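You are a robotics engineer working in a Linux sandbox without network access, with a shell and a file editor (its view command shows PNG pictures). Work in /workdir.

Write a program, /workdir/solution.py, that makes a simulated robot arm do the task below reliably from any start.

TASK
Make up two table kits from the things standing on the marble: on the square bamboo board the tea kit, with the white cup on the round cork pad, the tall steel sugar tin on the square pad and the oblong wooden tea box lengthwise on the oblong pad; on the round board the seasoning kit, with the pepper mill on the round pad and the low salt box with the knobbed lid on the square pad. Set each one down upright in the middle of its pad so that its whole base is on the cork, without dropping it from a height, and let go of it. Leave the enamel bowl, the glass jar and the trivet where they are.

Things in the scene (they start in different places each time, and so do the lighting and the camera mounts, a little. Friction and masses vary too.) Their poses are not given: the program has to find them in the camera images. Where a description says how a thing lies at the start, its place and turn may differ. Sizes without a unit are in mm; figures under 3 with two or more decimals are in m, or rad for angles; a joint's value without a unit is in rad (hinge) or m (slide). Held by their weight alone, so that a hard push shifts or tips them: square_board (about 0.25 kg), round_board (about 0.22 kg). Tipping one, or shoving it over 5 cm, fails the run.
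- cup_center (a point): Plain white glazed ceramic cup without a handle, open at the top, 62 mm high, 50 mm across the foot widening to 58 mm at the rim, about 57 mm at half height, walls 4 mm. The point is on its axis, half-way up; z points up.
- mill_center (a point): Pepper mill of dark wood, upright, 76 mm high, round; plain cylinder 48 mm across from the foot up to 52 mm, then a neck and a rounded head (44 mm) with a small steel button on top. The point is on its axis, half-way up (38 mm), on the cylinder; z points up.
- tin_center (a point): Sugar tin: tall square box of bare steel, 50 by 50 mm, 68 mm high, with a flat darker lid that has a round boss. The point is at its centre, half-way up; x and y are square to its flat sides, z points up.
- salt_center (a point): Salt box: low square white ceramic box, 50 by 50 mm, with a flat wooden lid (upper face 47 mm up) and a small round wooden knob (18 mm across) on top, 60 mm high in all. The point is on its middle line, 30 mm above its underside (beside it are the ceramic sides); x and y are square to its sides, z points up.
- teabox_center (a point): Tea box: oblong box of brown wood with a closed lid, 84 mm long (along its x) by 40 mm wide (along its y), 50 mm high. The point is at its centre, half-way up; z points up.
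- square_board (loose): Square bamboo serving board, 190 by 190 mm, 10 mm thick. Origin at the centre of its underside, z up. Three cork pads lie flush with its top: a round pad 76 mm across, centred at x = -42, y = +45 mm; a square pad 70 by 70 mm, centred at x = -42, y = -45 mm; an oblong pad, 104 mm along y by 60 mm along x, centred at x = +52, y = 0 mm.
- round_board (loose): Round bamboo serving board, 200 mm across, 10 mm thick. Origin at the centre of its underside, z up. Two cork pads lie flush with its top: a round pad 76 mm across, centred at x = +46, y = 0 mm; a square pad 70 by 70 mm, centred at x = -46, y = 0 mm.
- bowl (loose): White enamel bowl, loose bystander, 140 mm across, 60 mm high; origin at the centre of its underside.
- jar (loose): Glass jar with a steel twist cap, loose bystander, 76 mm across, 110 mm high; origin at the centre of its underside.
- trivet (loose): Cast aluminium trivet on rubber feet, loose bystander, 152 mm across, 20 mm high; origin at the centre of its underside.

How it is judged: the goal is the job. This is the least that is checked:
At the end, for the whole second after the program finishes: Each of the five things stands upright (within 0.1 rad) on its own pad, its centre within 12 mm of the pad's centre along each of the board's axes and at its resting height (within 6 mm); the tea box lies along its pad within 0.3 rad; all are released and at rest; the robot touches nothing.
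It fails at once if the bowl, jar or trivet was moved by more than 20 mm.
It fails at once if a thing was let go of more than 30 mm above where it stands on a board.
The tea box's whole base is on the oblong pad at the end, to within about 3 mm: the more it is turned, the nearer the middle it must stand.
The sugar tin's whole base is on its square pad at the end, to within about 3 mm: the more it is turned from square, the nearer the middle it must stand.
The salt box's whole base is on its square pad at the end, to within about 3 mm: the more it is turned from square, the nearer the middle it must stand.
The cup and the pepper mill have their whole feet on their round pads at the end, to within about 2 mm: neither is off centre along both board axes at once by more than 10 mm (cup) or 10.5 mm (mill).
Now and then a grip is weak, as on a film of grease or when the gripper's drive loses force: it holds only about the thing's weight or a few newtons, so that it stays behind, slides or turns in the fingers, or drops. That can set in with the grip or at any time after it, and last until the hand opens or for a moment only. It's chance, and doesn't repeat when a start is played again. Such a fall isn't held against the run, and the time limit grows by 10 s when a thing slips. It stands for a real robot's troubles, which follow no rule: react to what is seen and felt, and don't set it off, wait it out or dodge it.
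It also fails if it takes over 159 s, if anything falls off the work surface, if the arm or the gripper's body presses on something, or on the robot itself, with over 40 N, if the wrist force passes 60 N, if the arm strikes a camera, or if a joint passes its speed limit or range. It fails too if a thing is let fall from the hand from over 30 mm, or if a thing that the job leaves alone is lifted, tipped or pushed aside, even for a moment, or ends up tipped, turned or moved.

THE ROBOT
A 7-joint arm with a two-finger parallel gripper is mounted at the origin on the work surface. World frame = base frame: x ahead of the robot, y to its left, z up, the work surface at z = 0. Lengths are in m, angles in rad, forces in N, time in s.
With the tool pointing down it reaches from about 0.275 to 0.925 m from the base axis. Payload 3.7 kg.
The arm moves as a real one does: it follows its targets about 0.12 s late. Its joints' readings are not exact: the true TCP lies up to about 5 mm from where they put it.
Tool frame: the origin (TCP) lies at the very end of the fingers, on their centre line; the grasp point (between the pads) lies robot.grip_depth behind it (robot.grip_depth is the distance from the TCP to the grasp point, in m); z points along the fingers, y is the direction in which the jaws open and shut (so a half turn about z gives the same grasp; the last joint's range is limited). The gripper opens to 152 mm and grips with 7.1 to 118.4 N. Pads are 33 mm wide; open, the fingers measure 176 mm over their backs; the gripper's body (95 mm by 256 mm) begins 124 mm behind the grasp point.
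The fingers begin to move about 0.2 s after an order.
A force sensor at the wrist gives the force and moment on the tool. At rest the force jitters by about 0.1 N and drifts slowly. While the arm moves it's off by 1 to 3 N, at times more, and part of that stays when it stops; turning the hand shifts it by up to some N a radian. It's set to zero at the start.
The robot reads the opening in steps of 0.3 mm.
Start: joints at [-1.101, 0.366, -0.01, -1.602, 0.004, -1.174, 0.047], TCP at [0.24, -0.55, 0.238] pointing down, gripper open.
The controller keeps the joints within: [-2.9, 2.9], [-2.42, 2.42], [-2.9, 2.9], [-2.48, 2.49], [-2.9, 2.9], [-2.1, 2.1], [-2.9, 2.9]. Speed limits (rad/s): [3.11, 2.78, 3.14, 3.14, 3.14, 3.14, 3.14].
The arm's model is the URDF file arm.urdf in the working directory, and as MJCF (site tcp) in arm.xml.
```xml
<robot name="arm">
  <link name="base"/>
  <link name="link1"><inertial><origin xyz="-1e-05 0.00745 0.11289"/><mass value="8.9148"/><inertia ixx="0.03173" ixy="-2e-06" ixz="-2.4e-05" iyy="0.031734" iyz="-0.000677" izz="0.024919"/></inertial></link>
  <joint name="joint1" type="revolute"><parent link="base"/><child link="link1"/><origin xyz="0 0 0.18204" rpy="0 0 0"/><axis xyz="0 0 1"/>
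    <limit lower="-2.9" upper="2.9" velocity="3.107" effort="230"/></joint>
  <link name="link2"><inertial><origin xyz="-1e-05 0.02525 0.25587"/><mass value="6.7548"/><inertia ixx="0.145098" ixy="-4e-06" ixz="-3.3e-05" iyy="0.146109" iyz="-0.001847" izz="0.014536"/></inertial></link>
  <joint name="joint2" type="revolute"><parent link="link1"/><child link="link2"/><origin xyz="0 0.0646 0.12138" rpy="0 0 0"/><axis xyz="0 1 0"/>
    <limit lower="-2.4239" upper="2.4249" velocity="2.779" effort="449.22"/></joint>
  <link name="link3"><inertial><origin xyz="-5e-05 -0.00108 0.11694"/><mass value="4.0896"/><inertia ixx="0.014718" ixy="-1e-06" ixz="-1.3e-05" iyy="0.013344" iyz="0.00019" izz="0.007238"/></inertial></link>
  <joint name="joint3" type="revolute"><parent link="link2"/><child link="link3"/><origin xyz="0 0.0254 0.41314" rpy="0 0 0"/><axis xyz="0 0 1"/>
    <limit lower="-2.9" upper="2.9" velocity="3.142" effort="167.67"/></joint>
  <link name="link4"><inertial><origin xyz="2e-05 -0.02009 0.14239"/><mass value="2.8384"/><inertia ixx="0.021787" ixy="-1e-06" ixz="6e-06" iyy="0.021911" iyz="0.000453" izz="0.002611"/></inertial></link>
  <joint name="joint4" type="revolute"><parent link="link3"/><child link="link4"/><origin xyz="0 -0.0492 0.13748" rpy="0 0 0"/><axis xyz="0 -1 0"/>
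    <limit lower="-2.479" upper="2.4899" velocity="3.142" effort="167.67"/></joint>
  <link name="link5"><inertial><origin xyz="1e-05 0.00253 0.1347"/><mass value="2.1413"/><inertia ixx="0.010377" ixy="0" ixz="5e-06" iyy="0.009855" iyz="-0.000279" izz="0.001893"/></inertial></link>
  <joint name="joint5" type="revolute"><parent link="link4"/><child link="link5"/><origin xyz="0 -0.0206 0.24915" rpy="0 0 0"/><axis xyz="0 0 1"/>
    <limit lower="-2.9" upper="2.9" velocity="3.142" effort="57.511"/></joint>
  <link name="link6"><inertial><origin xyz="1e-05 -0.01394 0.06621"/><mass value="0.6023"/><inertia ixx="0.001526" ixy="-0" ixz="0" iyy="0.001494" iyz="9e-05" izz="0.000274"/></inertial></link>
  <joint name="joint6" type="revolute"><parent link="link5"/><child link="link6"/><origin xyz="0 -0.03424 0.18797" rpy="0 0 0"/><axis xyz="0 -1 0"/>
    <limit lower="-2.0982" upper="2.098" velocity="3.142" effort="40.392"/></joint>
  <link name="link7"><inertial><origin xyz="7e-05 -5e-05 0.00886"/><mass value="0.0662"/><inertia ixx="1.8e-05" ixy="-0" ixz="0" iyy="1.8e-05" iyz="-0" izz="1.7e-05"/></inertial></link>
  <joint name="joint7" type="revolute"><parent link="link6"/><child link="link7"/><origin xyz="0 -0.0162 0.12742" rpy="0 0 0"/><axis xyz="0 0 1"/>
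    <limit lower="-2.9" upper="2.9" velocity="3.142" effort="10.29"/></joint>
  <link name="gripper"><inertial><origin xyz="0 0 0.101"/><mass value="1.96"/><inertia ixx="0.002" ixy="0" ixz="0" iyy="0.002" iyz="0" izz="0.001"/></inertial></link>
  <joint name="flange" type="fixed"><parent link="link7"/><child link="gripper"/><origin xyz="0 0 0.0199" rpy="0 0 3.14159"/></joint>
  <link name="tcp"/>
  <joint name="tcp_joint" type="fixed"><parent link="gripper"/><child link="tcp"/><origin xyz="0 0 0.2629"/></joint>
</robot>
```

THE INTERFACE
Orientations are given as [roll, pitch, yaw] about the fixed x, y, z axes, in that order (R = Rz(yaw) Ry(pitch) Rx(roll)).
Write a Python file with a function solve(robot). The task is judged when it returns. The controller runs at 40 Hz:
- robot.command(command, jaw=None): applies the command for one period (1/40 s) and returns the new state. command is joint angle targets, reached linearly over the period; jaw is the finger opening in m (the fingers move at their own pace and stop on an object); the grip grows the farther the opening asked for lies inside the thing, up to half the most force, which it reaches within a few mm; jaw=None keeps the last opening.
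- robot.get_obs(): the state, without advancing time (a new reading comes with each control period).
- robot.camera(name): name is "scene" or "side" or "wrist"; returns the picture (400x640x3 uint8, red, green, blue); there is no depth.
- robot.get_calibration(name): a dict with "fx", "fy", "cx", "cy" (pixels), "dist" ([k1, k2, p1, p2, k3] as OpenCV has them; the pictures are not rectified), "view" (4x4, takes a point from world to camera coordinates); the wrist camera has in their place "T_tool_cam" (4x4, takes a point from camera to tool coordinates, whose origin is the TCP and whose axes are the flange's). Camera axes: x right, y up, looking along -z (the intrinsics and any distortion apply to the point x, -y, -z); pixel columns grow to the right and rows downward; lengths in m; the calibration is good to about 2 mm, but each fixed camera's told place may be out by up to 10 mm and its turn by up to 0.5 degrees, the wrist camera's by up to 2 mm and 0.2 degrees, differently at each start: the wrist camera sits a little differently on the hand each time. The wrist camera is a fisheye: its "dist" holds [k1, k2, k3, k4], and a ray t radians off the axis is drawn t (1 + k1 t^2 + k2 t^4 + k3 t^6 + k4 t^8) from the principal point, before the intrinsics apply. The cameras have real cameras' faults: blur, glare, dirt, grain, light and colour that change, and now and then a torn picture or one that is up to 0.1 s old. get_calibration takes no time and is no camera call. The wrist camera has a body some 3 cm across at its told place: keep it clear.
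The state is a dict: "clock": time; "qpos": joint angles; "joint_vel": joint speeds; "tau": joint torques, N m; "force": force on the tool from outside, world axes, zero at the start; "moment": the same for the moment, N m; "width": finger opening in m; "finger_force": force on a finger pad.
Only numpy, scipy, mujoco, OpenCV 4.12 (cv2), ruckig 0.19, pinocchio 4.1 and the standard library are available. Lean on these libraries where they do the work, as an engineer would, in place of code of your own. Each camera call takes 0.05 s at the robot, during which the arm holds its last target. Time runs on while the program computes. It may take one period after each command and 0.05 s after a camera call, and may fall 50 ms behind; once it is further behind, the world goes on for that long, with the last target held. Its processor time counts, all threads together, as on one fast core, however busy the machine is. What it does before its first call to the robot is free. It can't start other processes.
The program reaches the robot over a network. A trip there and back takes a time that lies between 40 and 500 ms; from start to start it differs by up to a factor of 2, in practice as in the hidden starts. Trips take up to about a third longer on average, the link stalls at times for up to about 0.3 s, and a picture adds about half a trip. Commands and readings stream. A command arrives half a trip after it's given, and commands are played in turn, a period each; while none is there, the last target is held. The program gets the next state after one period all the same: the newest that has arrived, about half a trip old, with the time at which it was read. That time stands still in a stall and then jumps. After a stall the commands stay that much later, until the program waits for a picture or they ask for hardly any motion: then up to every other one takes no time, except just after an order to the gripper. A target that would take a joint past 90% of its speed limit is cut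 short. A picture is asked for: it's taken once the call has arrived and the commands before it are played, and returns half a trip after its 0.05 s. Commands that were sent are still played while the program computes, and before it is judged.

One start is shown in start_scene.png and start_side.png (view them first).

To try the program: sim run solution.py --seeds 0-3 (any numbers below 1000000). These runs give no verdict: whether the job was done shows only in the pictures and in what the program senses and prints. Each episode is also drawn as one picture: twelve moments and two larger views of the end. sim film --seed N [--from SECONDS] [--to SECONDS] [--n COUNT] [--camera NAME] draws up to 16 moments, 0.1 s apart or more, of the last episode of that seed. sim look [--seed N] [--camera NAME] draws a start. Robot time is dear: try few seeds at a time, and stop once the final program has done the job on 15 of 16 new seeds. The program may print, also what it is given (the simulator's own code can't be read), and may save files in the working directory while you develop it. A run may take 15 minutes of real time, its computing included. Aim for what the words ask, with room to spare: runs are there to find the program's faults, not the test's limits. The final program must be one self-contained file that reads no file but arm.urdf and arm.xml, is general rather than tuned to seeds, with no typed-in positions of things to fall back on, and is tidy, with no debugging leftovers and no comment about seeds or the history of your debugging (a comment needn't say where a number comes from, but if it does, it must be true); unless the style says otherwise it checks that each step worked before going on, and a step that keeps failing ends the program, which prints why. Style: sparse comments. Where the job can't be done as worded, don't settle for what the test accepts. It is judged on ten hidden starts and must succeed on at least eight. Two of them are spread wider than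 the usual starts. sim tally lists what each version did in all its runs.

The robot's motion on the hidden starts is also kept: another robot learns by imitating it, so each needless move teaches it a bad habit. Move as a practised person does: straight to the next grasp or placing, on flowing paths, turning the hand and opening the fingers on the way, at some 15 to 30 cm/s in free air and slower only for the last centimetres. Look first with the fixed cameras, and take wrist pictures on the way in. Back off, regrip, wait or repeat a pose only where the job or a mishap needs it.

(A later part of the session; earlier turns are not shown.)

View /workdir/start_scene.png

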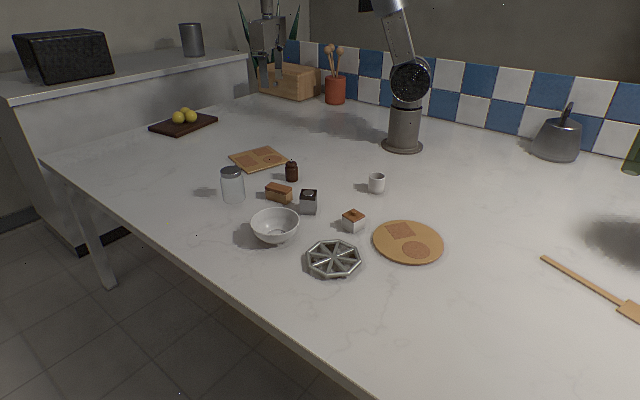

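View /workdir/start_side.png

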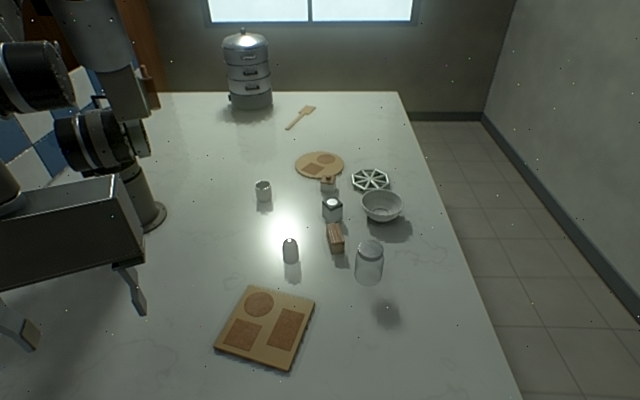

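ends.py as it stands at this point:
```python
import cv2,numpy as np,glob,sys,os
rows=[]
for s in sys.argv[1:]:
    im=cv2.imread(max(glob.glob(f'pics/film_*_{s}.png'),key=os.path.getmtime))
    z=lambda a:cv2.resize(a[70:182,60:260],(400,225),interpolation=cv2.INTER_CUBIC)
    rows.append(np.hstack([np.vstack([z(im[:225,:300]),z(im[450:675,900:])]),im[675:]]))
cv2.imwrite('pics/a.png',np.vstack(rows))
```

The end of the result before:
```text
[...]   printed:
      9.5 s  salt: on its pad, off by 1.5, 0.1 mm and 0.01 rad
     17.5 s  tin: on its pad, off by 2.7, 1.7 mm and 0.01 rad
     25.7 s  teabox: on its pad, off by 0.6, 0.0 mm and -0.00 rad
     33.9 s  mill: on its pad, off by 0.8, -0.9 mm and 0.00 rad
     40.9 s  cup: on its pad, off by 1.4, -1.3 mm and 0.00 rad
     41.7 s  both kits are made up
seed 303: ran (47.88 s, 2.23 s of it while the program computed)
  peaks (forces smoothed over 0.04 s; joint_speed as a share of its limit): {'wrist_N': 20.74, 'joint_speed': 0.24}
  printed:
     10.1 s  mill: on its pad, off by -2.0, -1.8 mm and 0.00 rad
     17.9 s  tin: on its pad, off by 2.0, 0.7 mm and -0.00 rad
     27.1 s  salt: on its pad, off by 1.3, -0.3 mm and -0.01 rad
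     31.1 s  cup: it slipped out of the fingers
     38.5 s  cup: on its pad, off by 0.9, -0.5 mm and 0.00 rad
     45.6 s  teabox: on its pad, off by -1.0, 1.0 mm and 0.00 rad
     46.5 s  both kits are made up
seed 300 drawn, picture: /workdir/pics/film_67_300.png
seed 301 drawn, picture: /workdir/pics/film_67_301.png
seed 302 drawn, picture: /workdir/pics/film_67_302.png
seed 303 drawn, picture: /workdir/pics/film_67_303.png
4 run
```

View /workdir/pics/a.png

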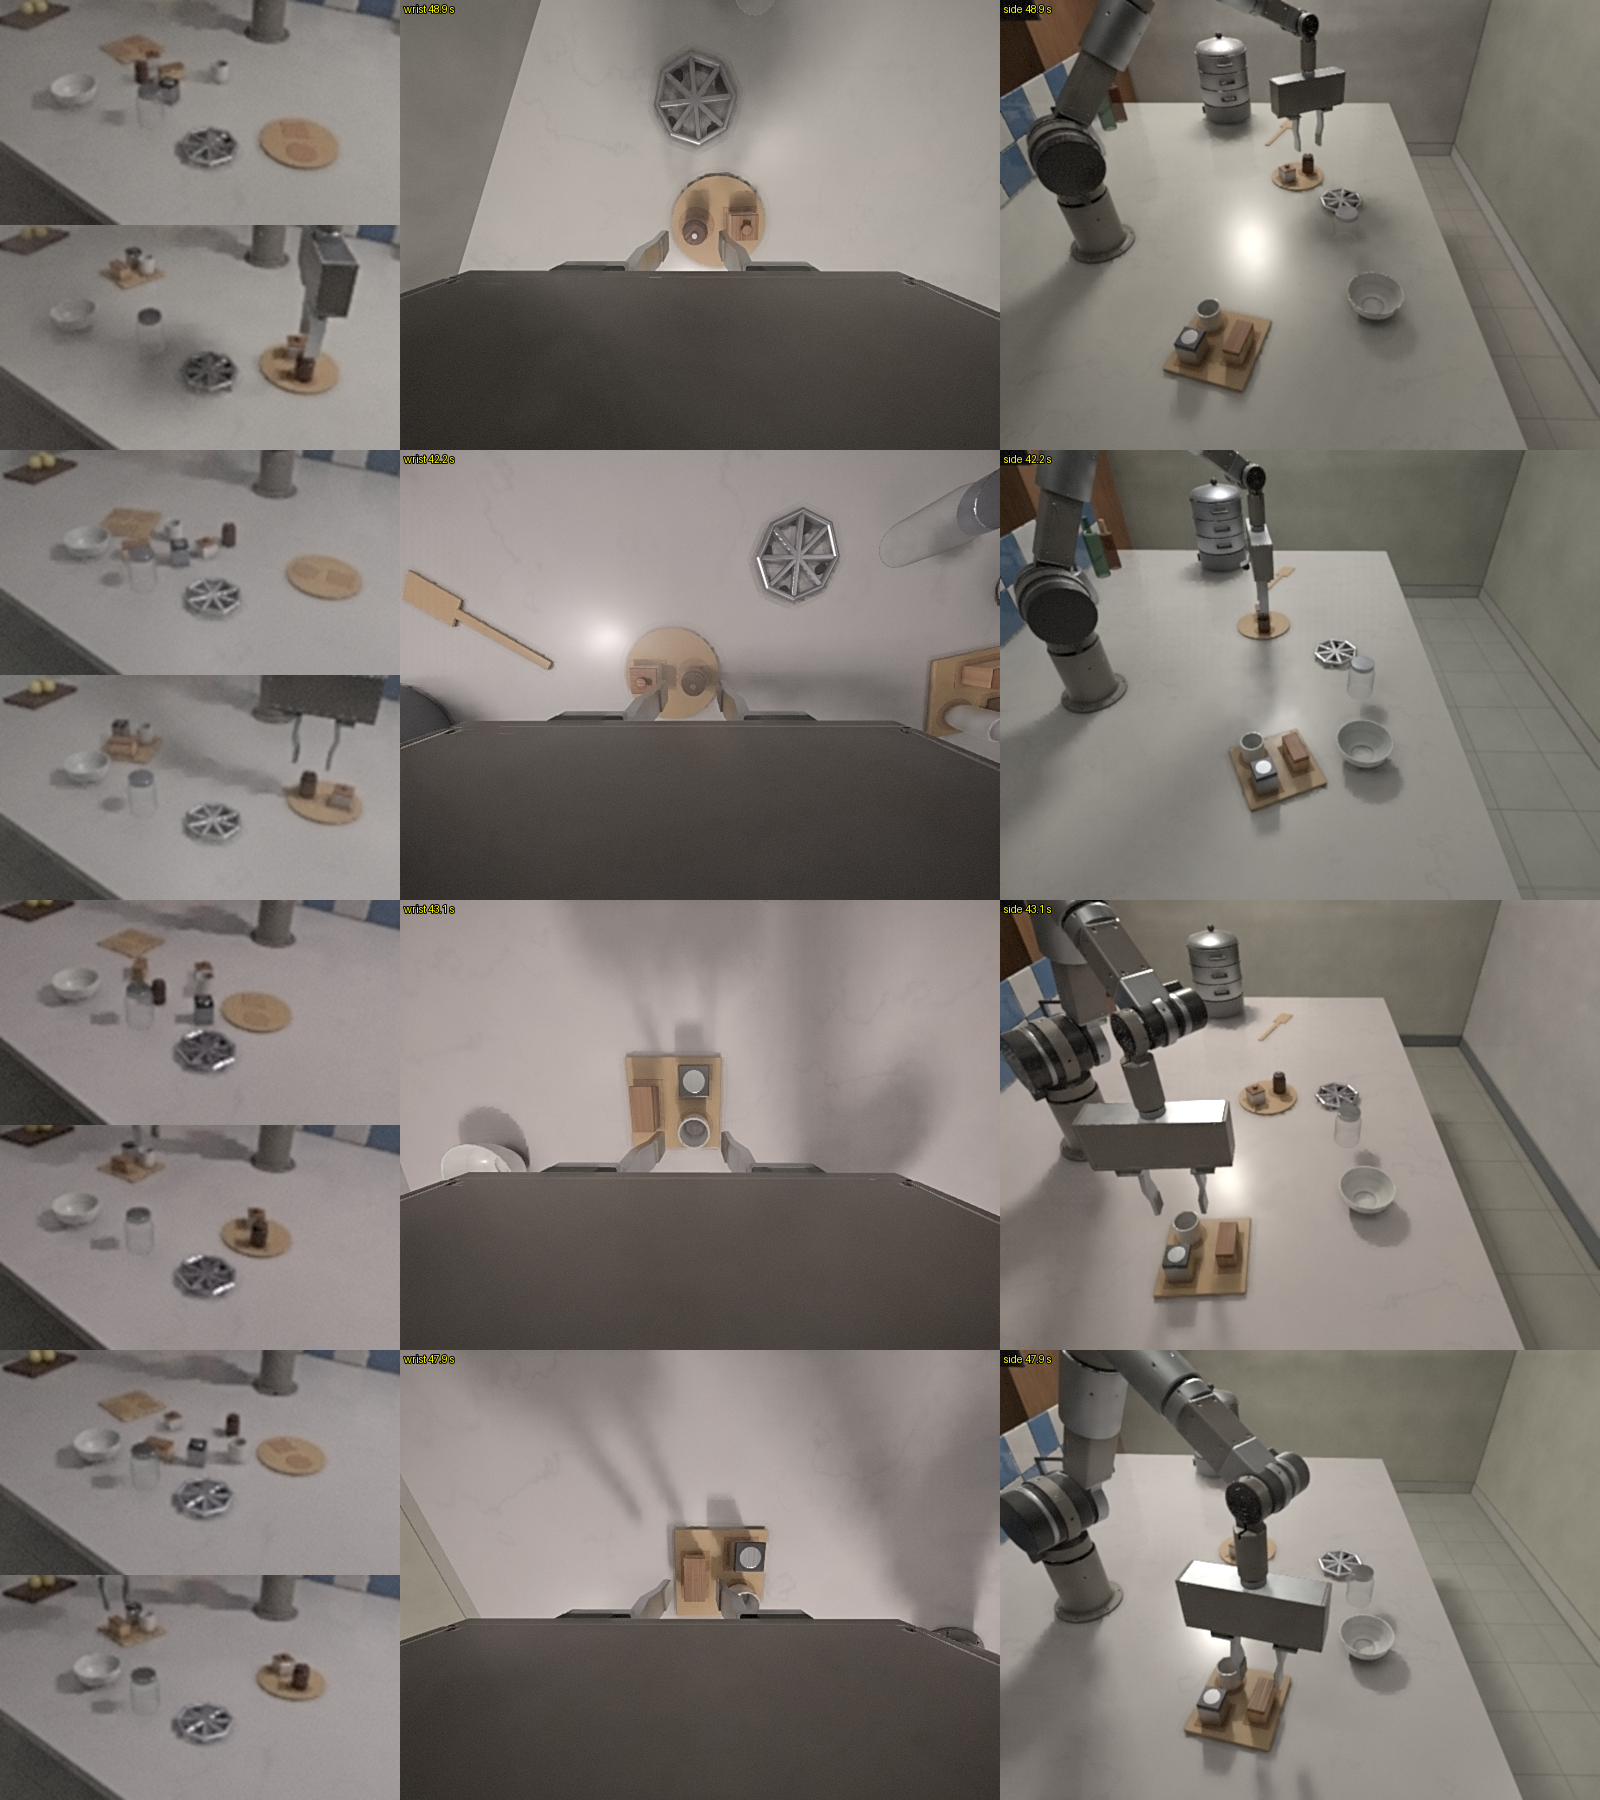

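```bash
cd /workdir && sim run solution.py --seeds 304-307 | tee data/final_5.txt; python3 ends.py 304 305 306 307
```

View /workdir/pics/a.png

```text
seed 304: ran (40.65 s, 1.82 s of it while the program computed)
  peaks (forces smoothed over 0.04 s; joint_speed as a share of its limit): {'wrist_N': 5.0, 'joint_speed': 0.49}
  printed:
      9.9 s  mill: on its pad, off by 1.2, 0.6 mm and 0.00 rad
     17.2 s  tin: on its pad, off by 0.7, -0.6 mm and -0.01 rad
     23.5 s  cup: on its pad, off by -0.2, -0.8 mm and 0.00 rad
     31.1 s  teabox: on its pad, off by -0.1, -0.4 mm and -0.00 rad
     38.4 s  salt: on its pad, off by 1.2, 0.1 mm and 0.02 rad
     39.3 s  both kits are made up
seed 305: ran (42.82 s, 1.96 s of it while the program computed)
  peaks (forces smoothed over 0.04 s; joint_speed as a share of its limit): {'wrist_N': 6.57, 'joint_speed': 0.21}
  printed:
     10.5 s  tin: on its pad, off by 1.3, -1.0 mm and -0.02 rad
     17.2 s  teabox: on its pad, off by 1.7, -2.9 mm and -0.05 rad
     24.5 s  cup: on its pad, off by -0.1, -1.8 mm and 0.00 rad
     32.6 s  salt: on its pad, off by -0.1, -1.1 mm and 0.03 rad
     40.6 s  mill: on its pad, off by 0.6, 1.6 mm and 0.00 rad
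     41.5 s  both kits are made up
seed 306: ran (42.25 s, 1.78 s of it while the program computed)
  peaks (forces smoothed over 0.04 s; joint_speed as a share of its limit): {'wrist_N': 5.3, 'joint_speed': 0.47}
  printed:
     10.8 s  tin: on its pad, off by -1.3, -0.2 mm and 0.00 rad
     17.3 s  cup: on its pad, off by 0.5, -1.3 mm and 0.00 rad
     25.0 s  mill: on its pad, off by 0.3, 1.5 mm and 0.00 rad
     31.9 s  salt: on its pad, off by 0.0, -1.2 mm and 0.02 rad
     40.0 s  teabox: on its pad, off by -1.6, -0.6 mm and -0.01 rad
     40.9 s  both kits are made up
seed 307: ran (41.42 s, 1.88 s of it while the program computed)
  peaks (forces smoothed over 0.04 s; joint_speed as a share of its limit): {'wrist_N': 6.51, 'joint_speed': 0.29}
  printed:
      9.3 s  salt: on its pad, off by -1.4, 1.1 mm and 0.00 rad
     16.8 s  cup: on its pad, off by 1.6, 0.6 mm and 0.00 rad
     24.3 s  tin: on its pad, off by 0.9, 1.4 mm and 0.03 rad
     31.6 s  mill: on its pad, off by 0.7, 0.6 mm and 0.00 rad
     39.2 s  teabox: on its pad, off by 2.1, 0.2 mm and 0.01 rad
     40.1 s  both kits are made up
seed 304 drawn, picture: /workdir/pics/film_71_304.png
seed 305 drawn, picture: /workdir/pics/film_71_305.png
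seed 306 drawn, picture: /workdir/pics/film_71_306.png
seed 307 drawn, picture: /workdir/pics/film_71_307.png
4 run
```

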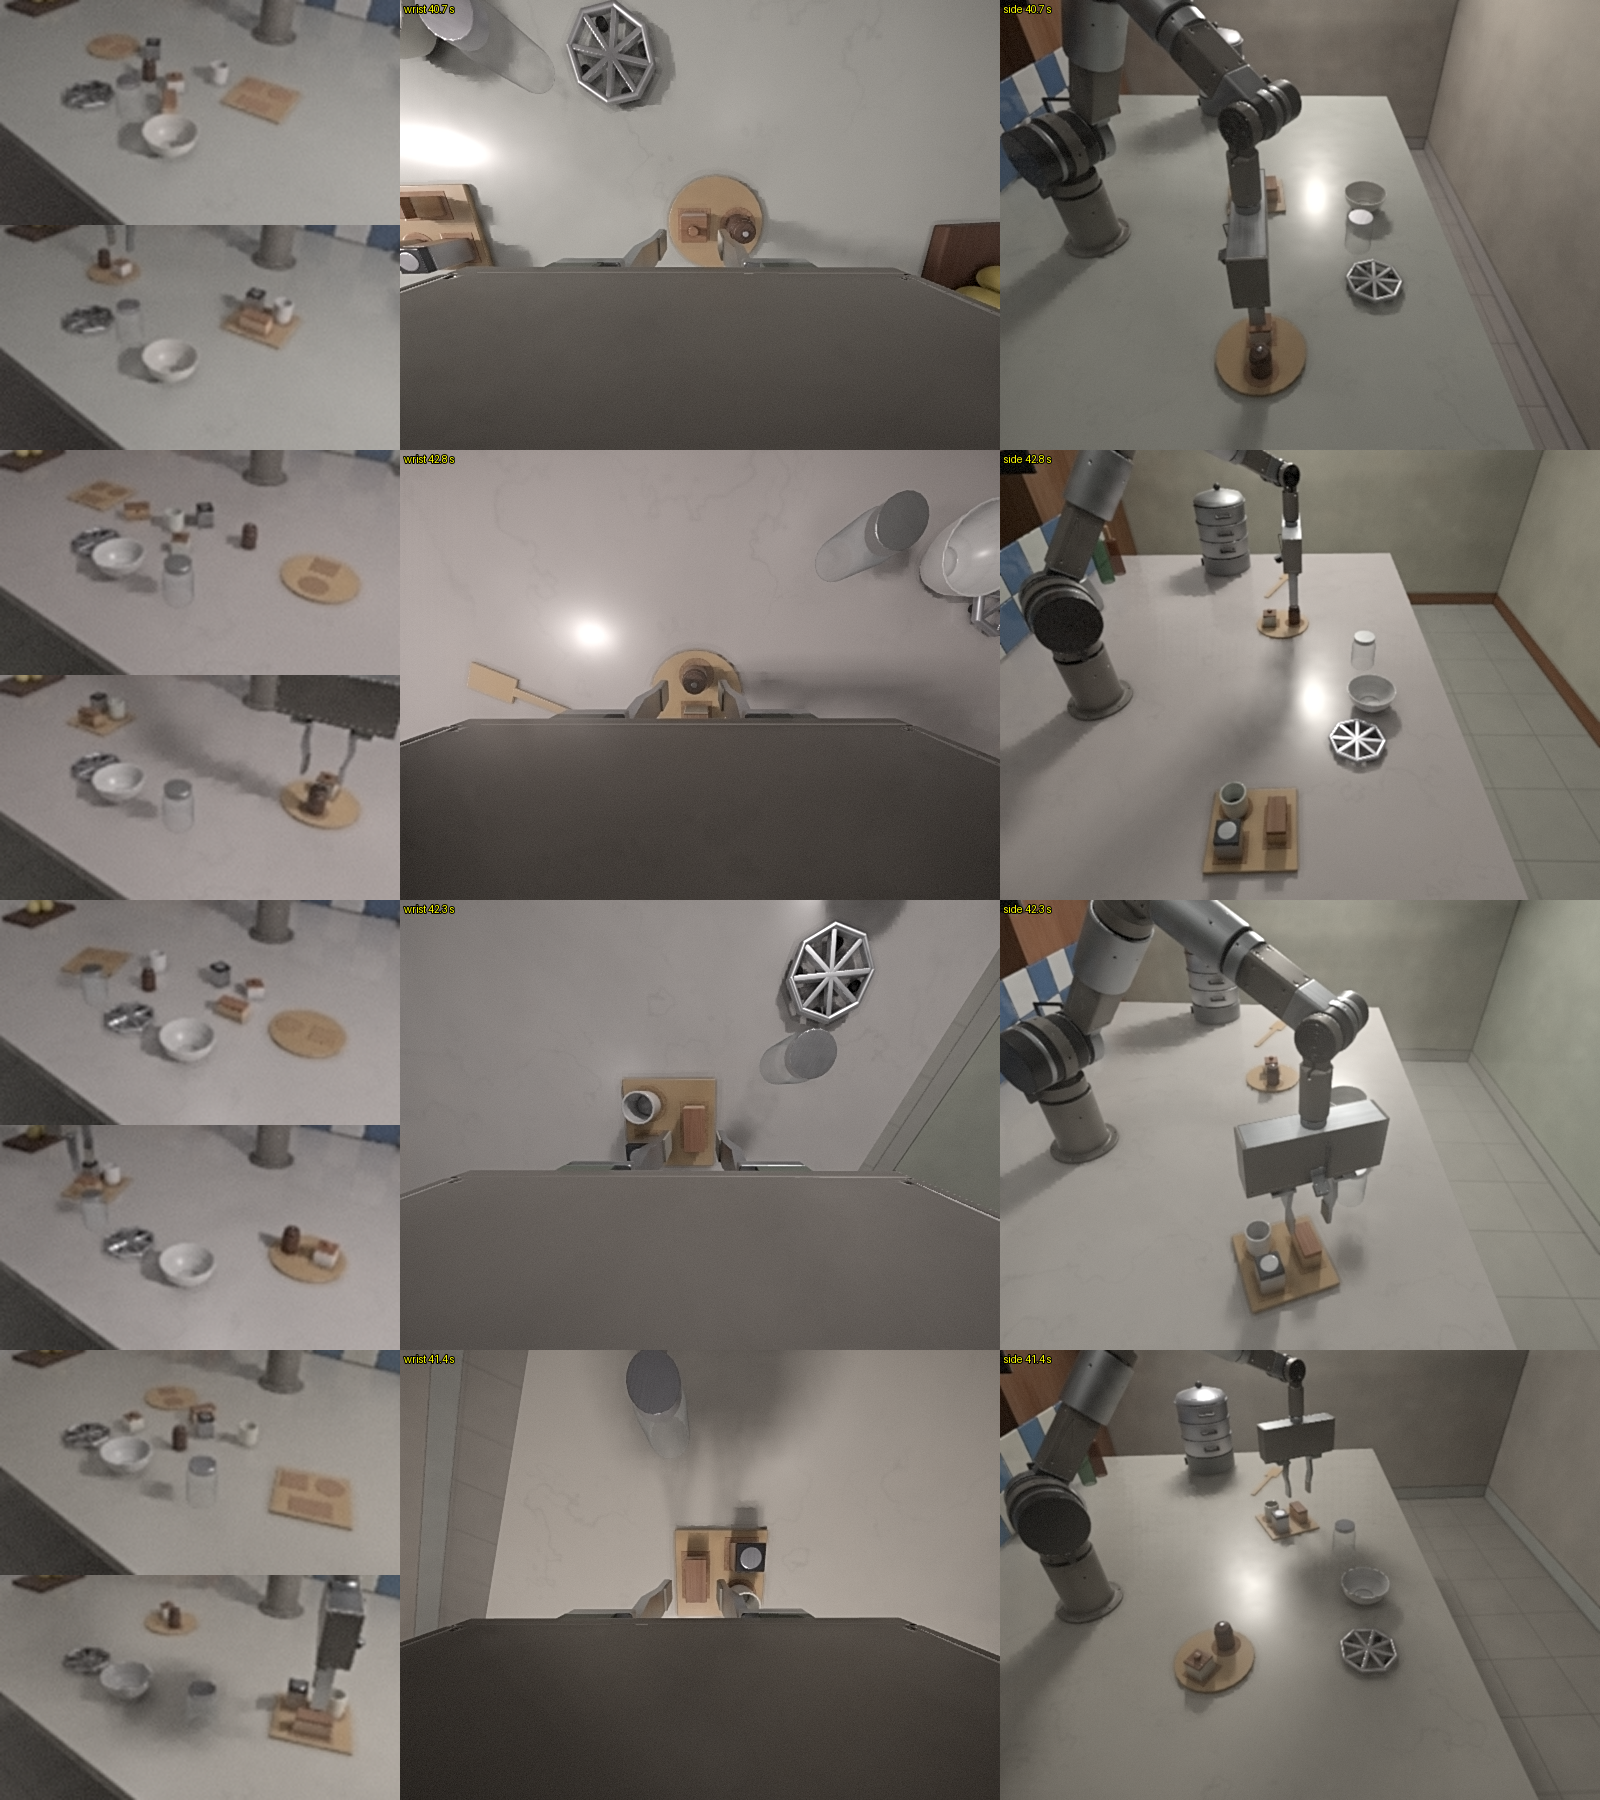

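```bash
cd /workdir && sim run solution.py --seeds 308-311 | tee data/final_6.txt; python3 ends.py 308 309 310 311
```

View /workdir/pics/a.png

```text
seed 308: ran (42.3 s, 2.41 s of it while the program computed)
  peaks (forces smoothed over 0.04 s; joint_speed as a share of its limit): {'wrist_N': 5.08, 'joint_speed': 0.24}
  printed:
      9.3 s  cup: on its pad, off by -0.2, -0.7 mm and 0.00 rad
     17.4 s  tin: on its pad, off by -0.5, -0.8 mm and -0.01 rad
     25.7 s  salt: on its pad, off by -0.1, 0.3 mm and -0.02 rad
     32.4 s  mill: on its pad, off by -0.2, -0.6 mm and 0.00 rad
     40.1 s  teabox: on its pad, off by 0.5, 1.7 mm and 0.02 rad
     41.0 s  both kits are made up
seed 309: ran (43.77 s, 2.53 s of it while the program computed)
  peaks (forces smoothed over 0.04 s; joint_speed as a share of its limit): {'wrist_N': 9.92, 'joint_speed': 0.37}
  printed:
     10.3 s  mill: on its pad, off by 1.7, -2.4 mm and 0.00 rad
     18.0 s  cup: on its pad, off by 1.0, -0.5 mm and 0.00 rad
     25.7 s  salt: on its pad, off by -0.2, -2.3 mm and 0.00 rad
     34.4 s  tin: on its pad, off by -0.5, 0.3 mm and -0.01 rad
     41.5 s  teabox: on its pad, off by 0.5, 1.7 mm and 0.05 rad
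     42.4 s  both kits are made up
seed 310: ran (38.41 s, 2.4 s of it while the program computed)
  peaks (forces smoothed over 0.04 s; joint_speed as a share of its limit): {'wrist_N': 5.11, 'joint_speed': 0.19}
  printed:
     10.4 s  salt: on its pad, off by -0.6, -0.7 mm and 0.02 rad
     16.7 s  mill: on its pad, off by -1.0, -1.3 mm and 0.00 rad
     24.1 s  cup: on its pad, off by 0.5, 0.5 mm and 0.00 rad
     30.2 s  tin: on its pad, off by 1.0, 0.5 mm and 0.02 rad
     36.2 s  teabox: on its pad, off by 1.8, 0.9 mm and -0.01 rad
     37.1 s  both kits are made up
seed 311: ran (41.67 s, 2.34 s of it while the program computed)
  peaks (forces smoothed over 0.04 s; joint_speed as a share of its limit): {'wrist_N': 4.77, 'joint_speed': 0.35}
  printed:
     10.1 s  mill: on its pad, off by 2.0, 3.9 mm and 0.00 rad
     17.9 s  salt: on its pad, off by -0.6, -1.6 mm and 0.03 rad
     25.9 s  cup: on its pad, off by 0.3, -1.4 mm and 0.00 rad
     32.5 s  tin: on its pad, off by -0.4, 0.1 mm and 0.00 rad
     39.4 s  teabox: on its pad, off by -0.7, 0.2 mm and -0.00 rad
     40.3 s  both kits are made up
seed 308 drawn, picture: /workdir/pics/film_75_308.png
seed 309 drawn, picture: /workdir/pics/film_75_309.png
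seed 310 drawn, picture: /workdir/pics/film_75_310.png
seed 311 drawn, picture: /workdir/pics/film_75_311.png
4 run
```

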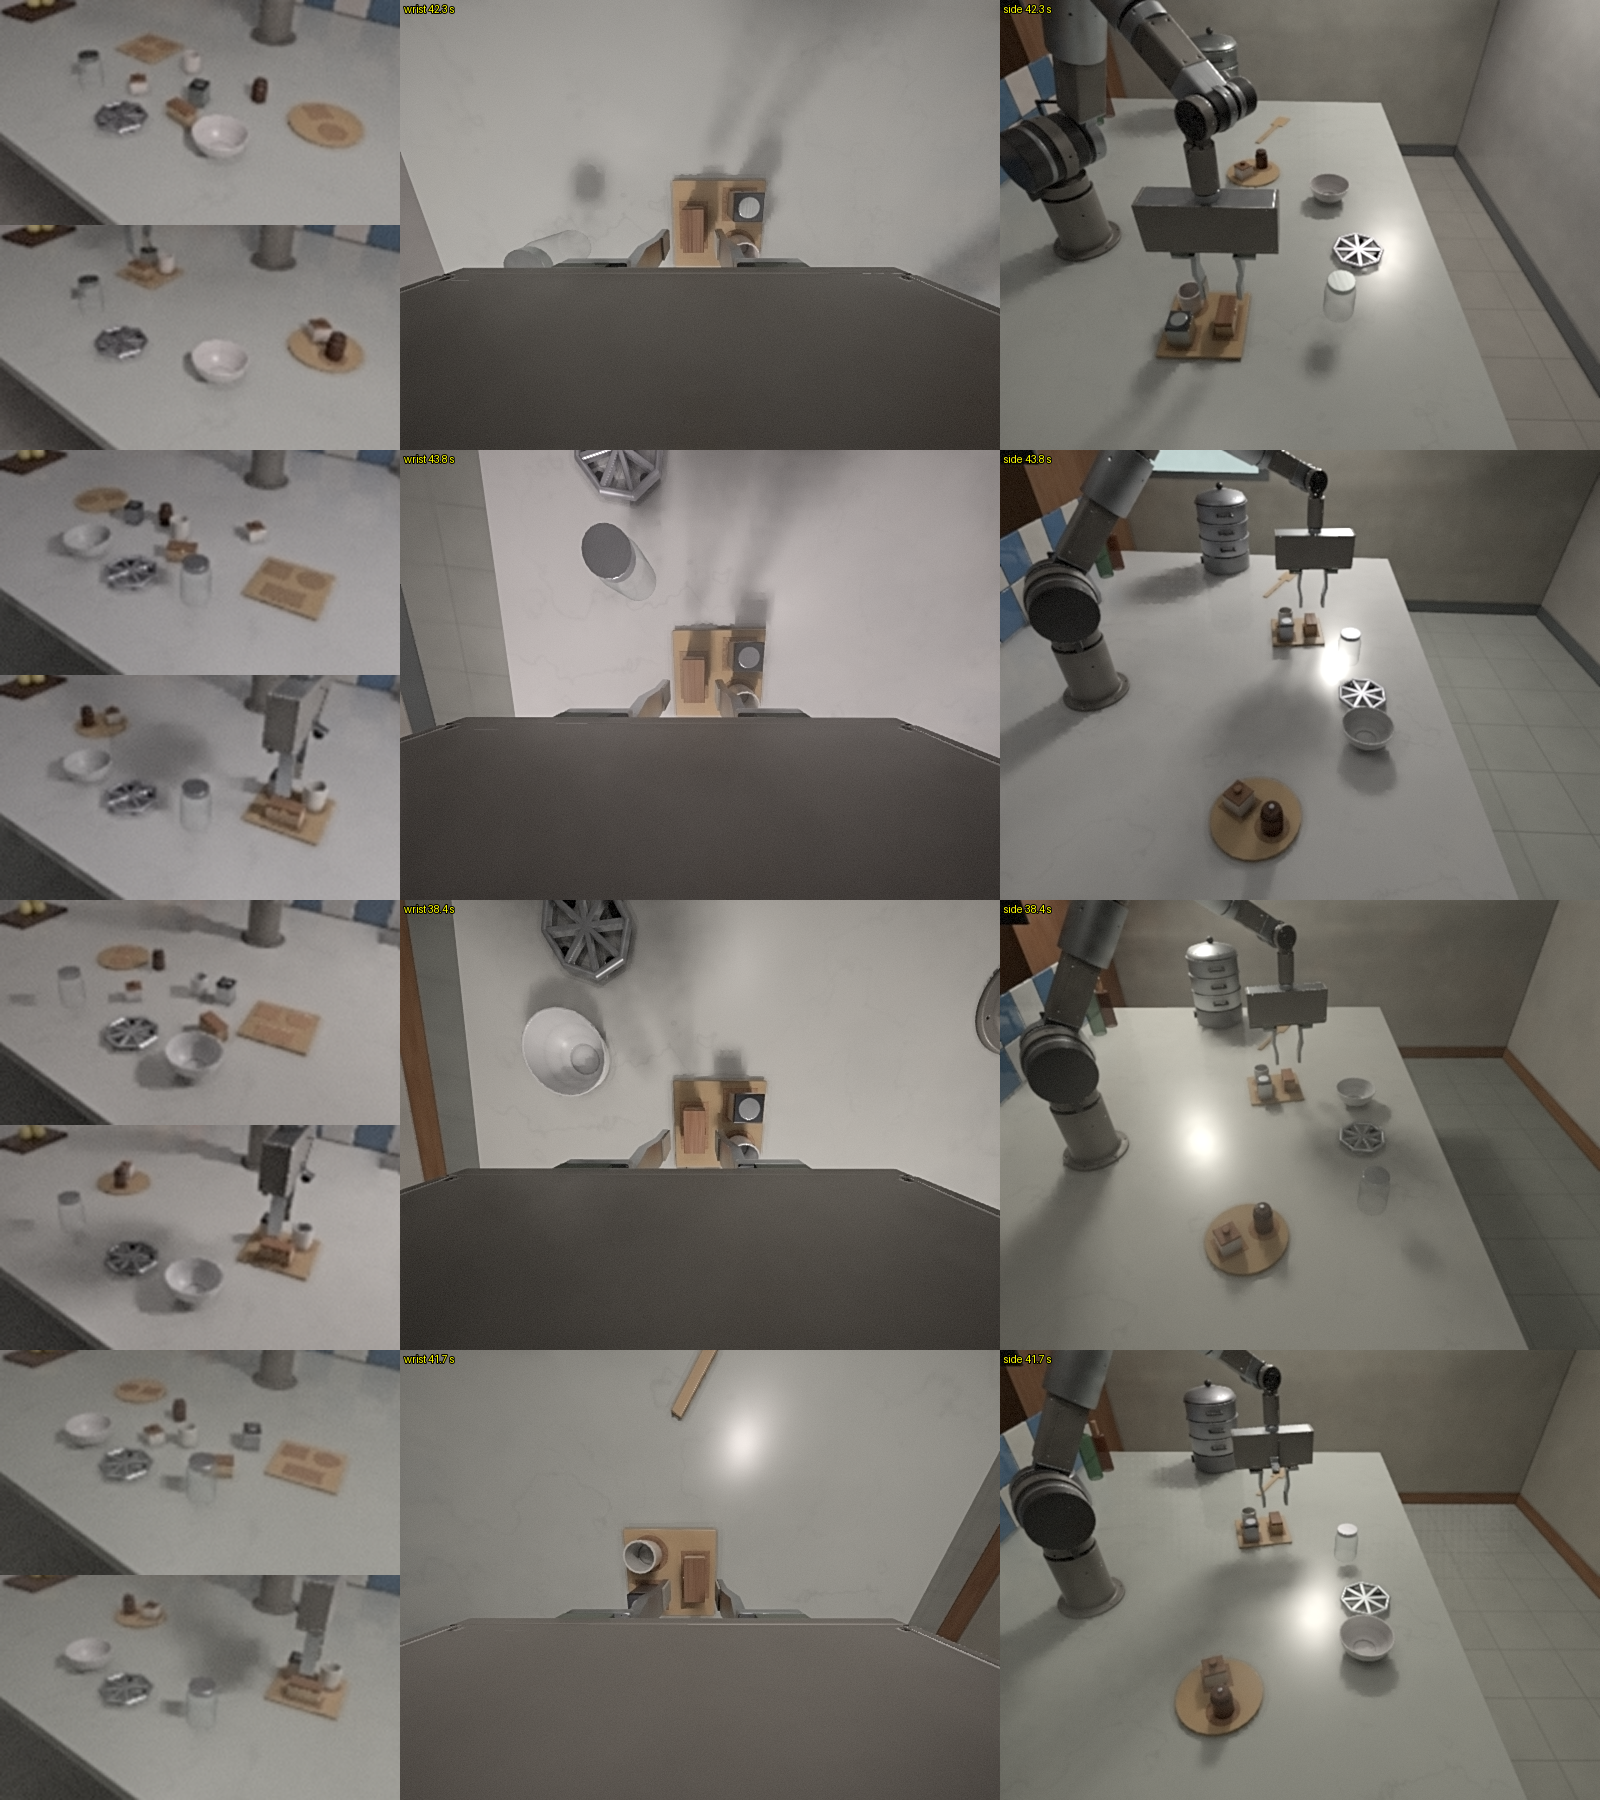

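```bash
cd /workdir && sim run solution.py --seeds 312-315 | tee data/final_7.txt; python3 ends.py 312 313 314 315
```

View /workdir/pics/a.png

```text
seed 312: ran (44.07 s, 1.97 s of it while the program computed)
  peaks (forces smoothed over 0.04 s; joint_speed as a share of its limit): {'wrist_N': 4.61, 'joint_speed': 0.34}
  printed:
     10.5 s  cup: on its pad, off by 0.7, -0.1 mm and 0.00 rad
     18.8 s  mill: on its pad, off by 1.2, -1.1 mm and 0.00 rad
     26.5 s  tin: on its pad, off by 0.3, 0.8 mm and 0.02 rad
     34.2 s  salt: on its pad, off by 0.5, -1.7 mm and 0.02 rad
     41.8 s  teabox: on its pad, off by -0.7, 0.6 mm and 0.01 rad
     42.7 s  both kits are made up
seed 313: ran (45.41 s, 2.12 s of it while the program computed)
  peaks (forces smoothed over 0.04 s; joint_speed as a share of its limit): {'wrist_N': 8.69, 'joint_speed': 0.3}
  printed:
      9.3 s  mill: on its pad, off by -1.8, 1.1 mm and 0.00 rad
     16.9 s  salt: on its pad, off by -0.6, -0.2 mm and 0.01 rad
     24.9 s  cup: on its pad, off by 0.9, 0.4 mm and 0.00 rad
     29.3 s  tin: it slipped out of the fingers
     36.0 s  tin: on its pad, off by 1.1, 1.2 mm and 0.02 rad
     43.2 s  teabox: on its pad, off by 1.2, 1.5 mm and 0.03 rad
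     44.1 s  both kits are made up
seed 314: ran (45.71 s, 2.27 s of it while the program computed)
  peaks (forces smoothed over 0.04 s; joint_speed as a share of its limit): {'wrist_N': 12.65, 'joint_speed': 0.26}
  printed:
     10.0 s  tin: on its pad, off by 0.4, -1.1 mm and 0.00 rad
     18.3 s  cup: on its pad, off by -0.5, 0.1 mm and 0.00 rad
     26.3 s  salt: on its pad, off by 0.4, 1.0 mm and 0.01 rad
     33.6 s  mill: on its pad, off by 0.9, 0.7 mm and 0.00 rad
     44.4 s  teabox: on its pad, off by -1.2, -0.1 mm and -0.00 rad
     44.4 s  both kits are made up
seed 315: ran (41.92 s, 2.23 s of it while the program computed)
  peaks (forces smoothed over 0.04 s; joint_speed as a share of its limit): {'wrist_N': 5.13, 'joint_speed': 0.26}
  printed:
      8.8 s  salt: on its pad, off by 1.4, -1.7 mm and 0.01 rad
     15.6 s  mill: on its pad, off by -0.7, 3.0 mm and 0.00 rad
     22.0 s  tin: on its pad, off by 2.8, 0.2 mm and 0.00 rad
     28.7 s  cup: on its pad, off by -0.6, -0.1 mm and 0.00 rad
     32.9 s  teabox: it slipped out of the fingers
     39.7 s  teabox: on its pad, off by 1.9, -0.3 mm and 0.01 rad
     40.6 s  both kits are made up
seed 312 drawn, picture: /workdir/pics/film_79_312.png
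seed 313 drawn, picture: /workdir/pics/film_79_313.png
seed 314 drawn, picture: /workdir/pics/film_79_314.png
seed 315 drawn, picture: /workdir/pics/film_79_315.png
4 run
```

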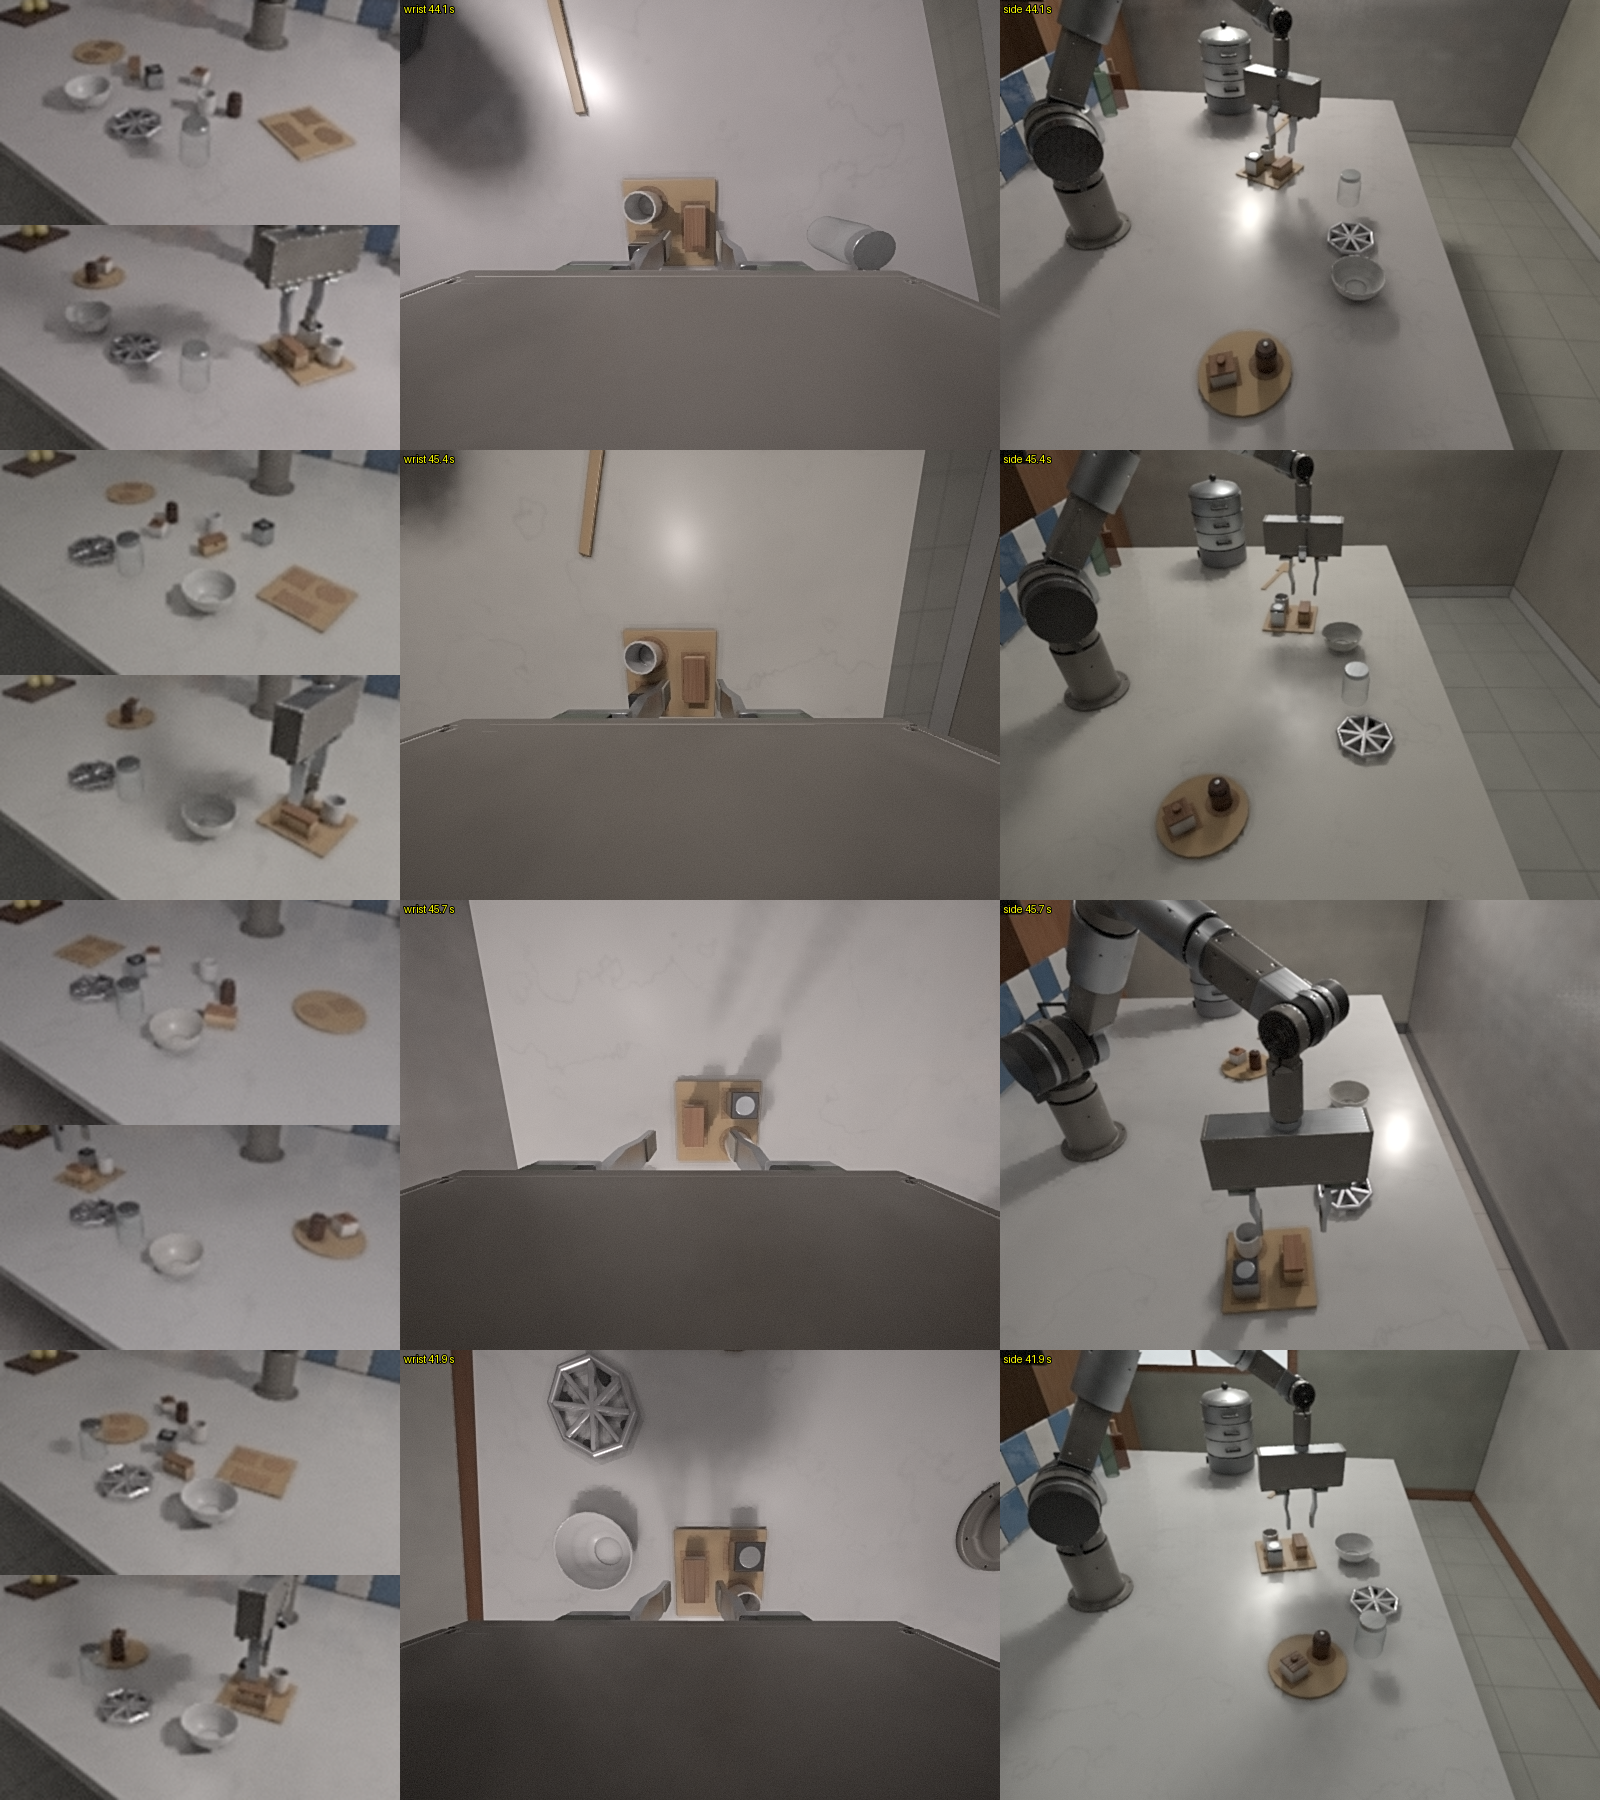

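```bash
cd /workdir && md5sum solution.py; sim tally | tail -25; grep -nE 'DEV|seed|open\(|pickle' solution.py; for a in "300 6.2 7.7" "303 30.3 31.8" "313 28.5 30.0" "315 32.1 33.6"; do set -- $a; sim film --seed $1 --from $2 --to $3 --n 16 --camera wrist; done; python3 - <<'E'
import cv2,numpy as np,glob,os
rows=[]
for p in sorted(glob.glob('pics/part_*.png'),key=os.path.getmtime)[-4:]:
    im=cv2.imread(p)
    rows.append(np.hstack([cv2.resize(im[k//4*225+60:k//4*225+145,k%4*300+105:k%4*300+190],None,fx=2.2,fy=2.2) for k in range(0,16,2)]))
cv2.imwrite('pics/a.png',np.vstack(rows))
E
```

View /workdir/pics/a.png

```text
d1581ce02fffc2b1cc26cd2e833bc727  solution.py
versions 1-15: 26 runs
version 16, trial.py: 1 runs, on seeds 10; peak wrist force 5 N, highest fall 51 mm, largest shift of a thing to be left alone 0 mm
version 17, trial.py: 2 runs, on seeds 11-12; peak wrist force 6 N, highest fall 0 mm, largest shift of a thing to be left alone 0 mm
version 18, trial.py: 2 runs, on seeds 10,13; peak wrist force 22 N, highest fall 68 mm, largest shift of a thing to be left alone 0 mm
version 19, trial.py: 4 runs, on seeds 21,45,50-51; peak wrist force 6 N, highest fall 0 mm, largest shift of a thing to be left alone 0 mm
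version 20, trial.py: 3 runs, on seeds 45,48,50; peak wrist force 5 N, highest fall 0 mm, largest shift of a thing to be left alone 0 mm
version 21, trial.py: 1 runs, on seeds 14; peak wrist force 11 N, highest fall 56 mm, largest shift of a thing to be left alone 0 mm
version 22, solution.py: 8 runs, on seeds 100-107; peak wrist force 35 N, highest fall 1 mm, largest shift of a thing to be left alone 0 mm
version 23, trial.py: 2 runs, on seeds 101,105; peak wrist force 38 N, highest fall 0 mm, largest shift of a thing to be left alone 0 mm
version 24, trial.py: 1 runs, on seeds 105; peak wrist force 14 N, highest fall 0 mm, largest shift of a thing to be left alone 0 mm
version 25, solution.py: 12 runs, on seeds 200-211; peak wrist force 13 N, highest fall 0 mm, largest shift of a thing to be left alone 0 mm
version 26, snap2.py: 1 runs, on seeds 209; peak wrist force 0 N, highest fall 0 mm, largest shift of a thing to be left alone 0 mm
version 27, solution.py as it stands: 16 runs, on seeds 300-315; peak wrist force 21 N, highest fall 0 mm, largest shift of a thing to be left alone 0 mm
picture: /workdir/pics/part_9_300.png
picture: /workdir/pics/part_10_303.png
picture: /workdir/pics/part_11_313.png
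picture: /workdir/pics/part_12_315.png
```

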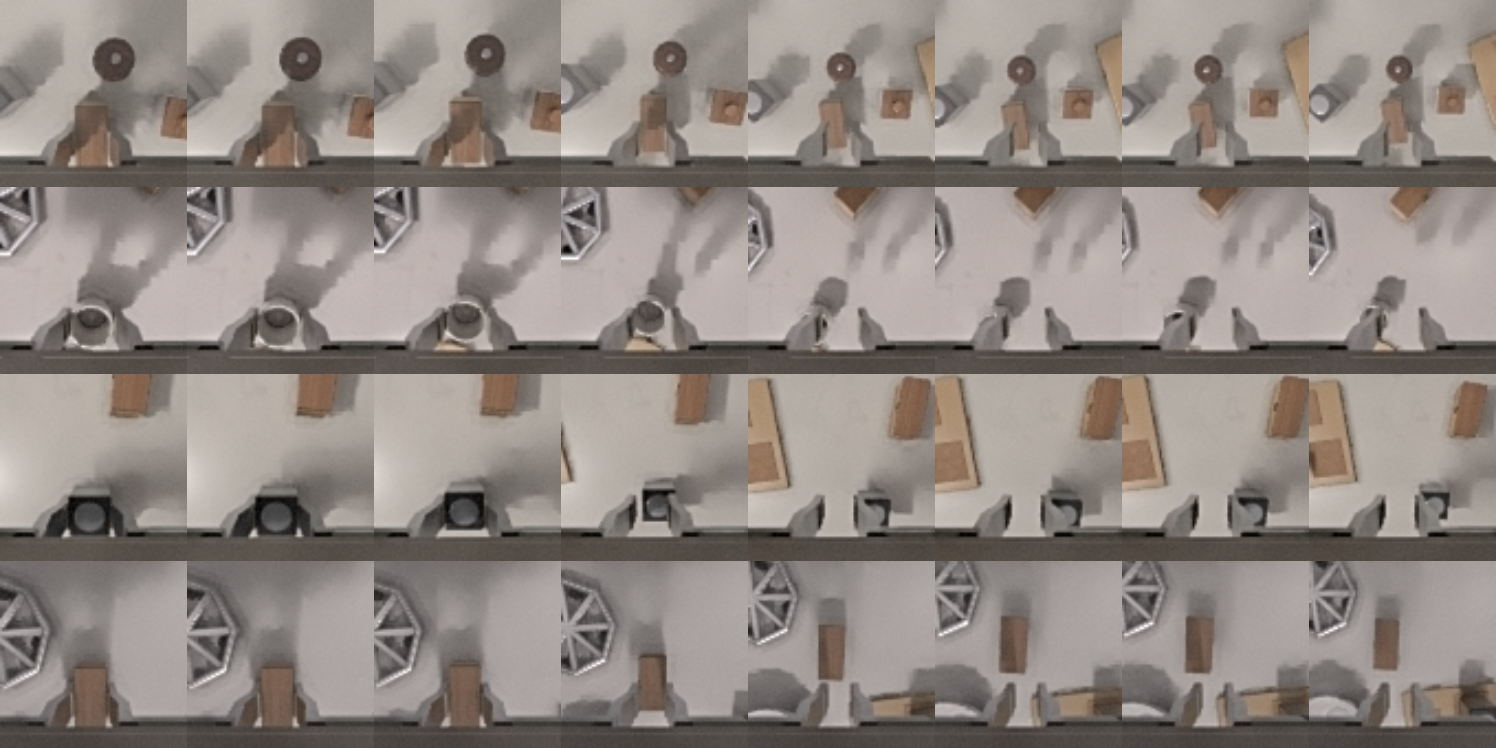

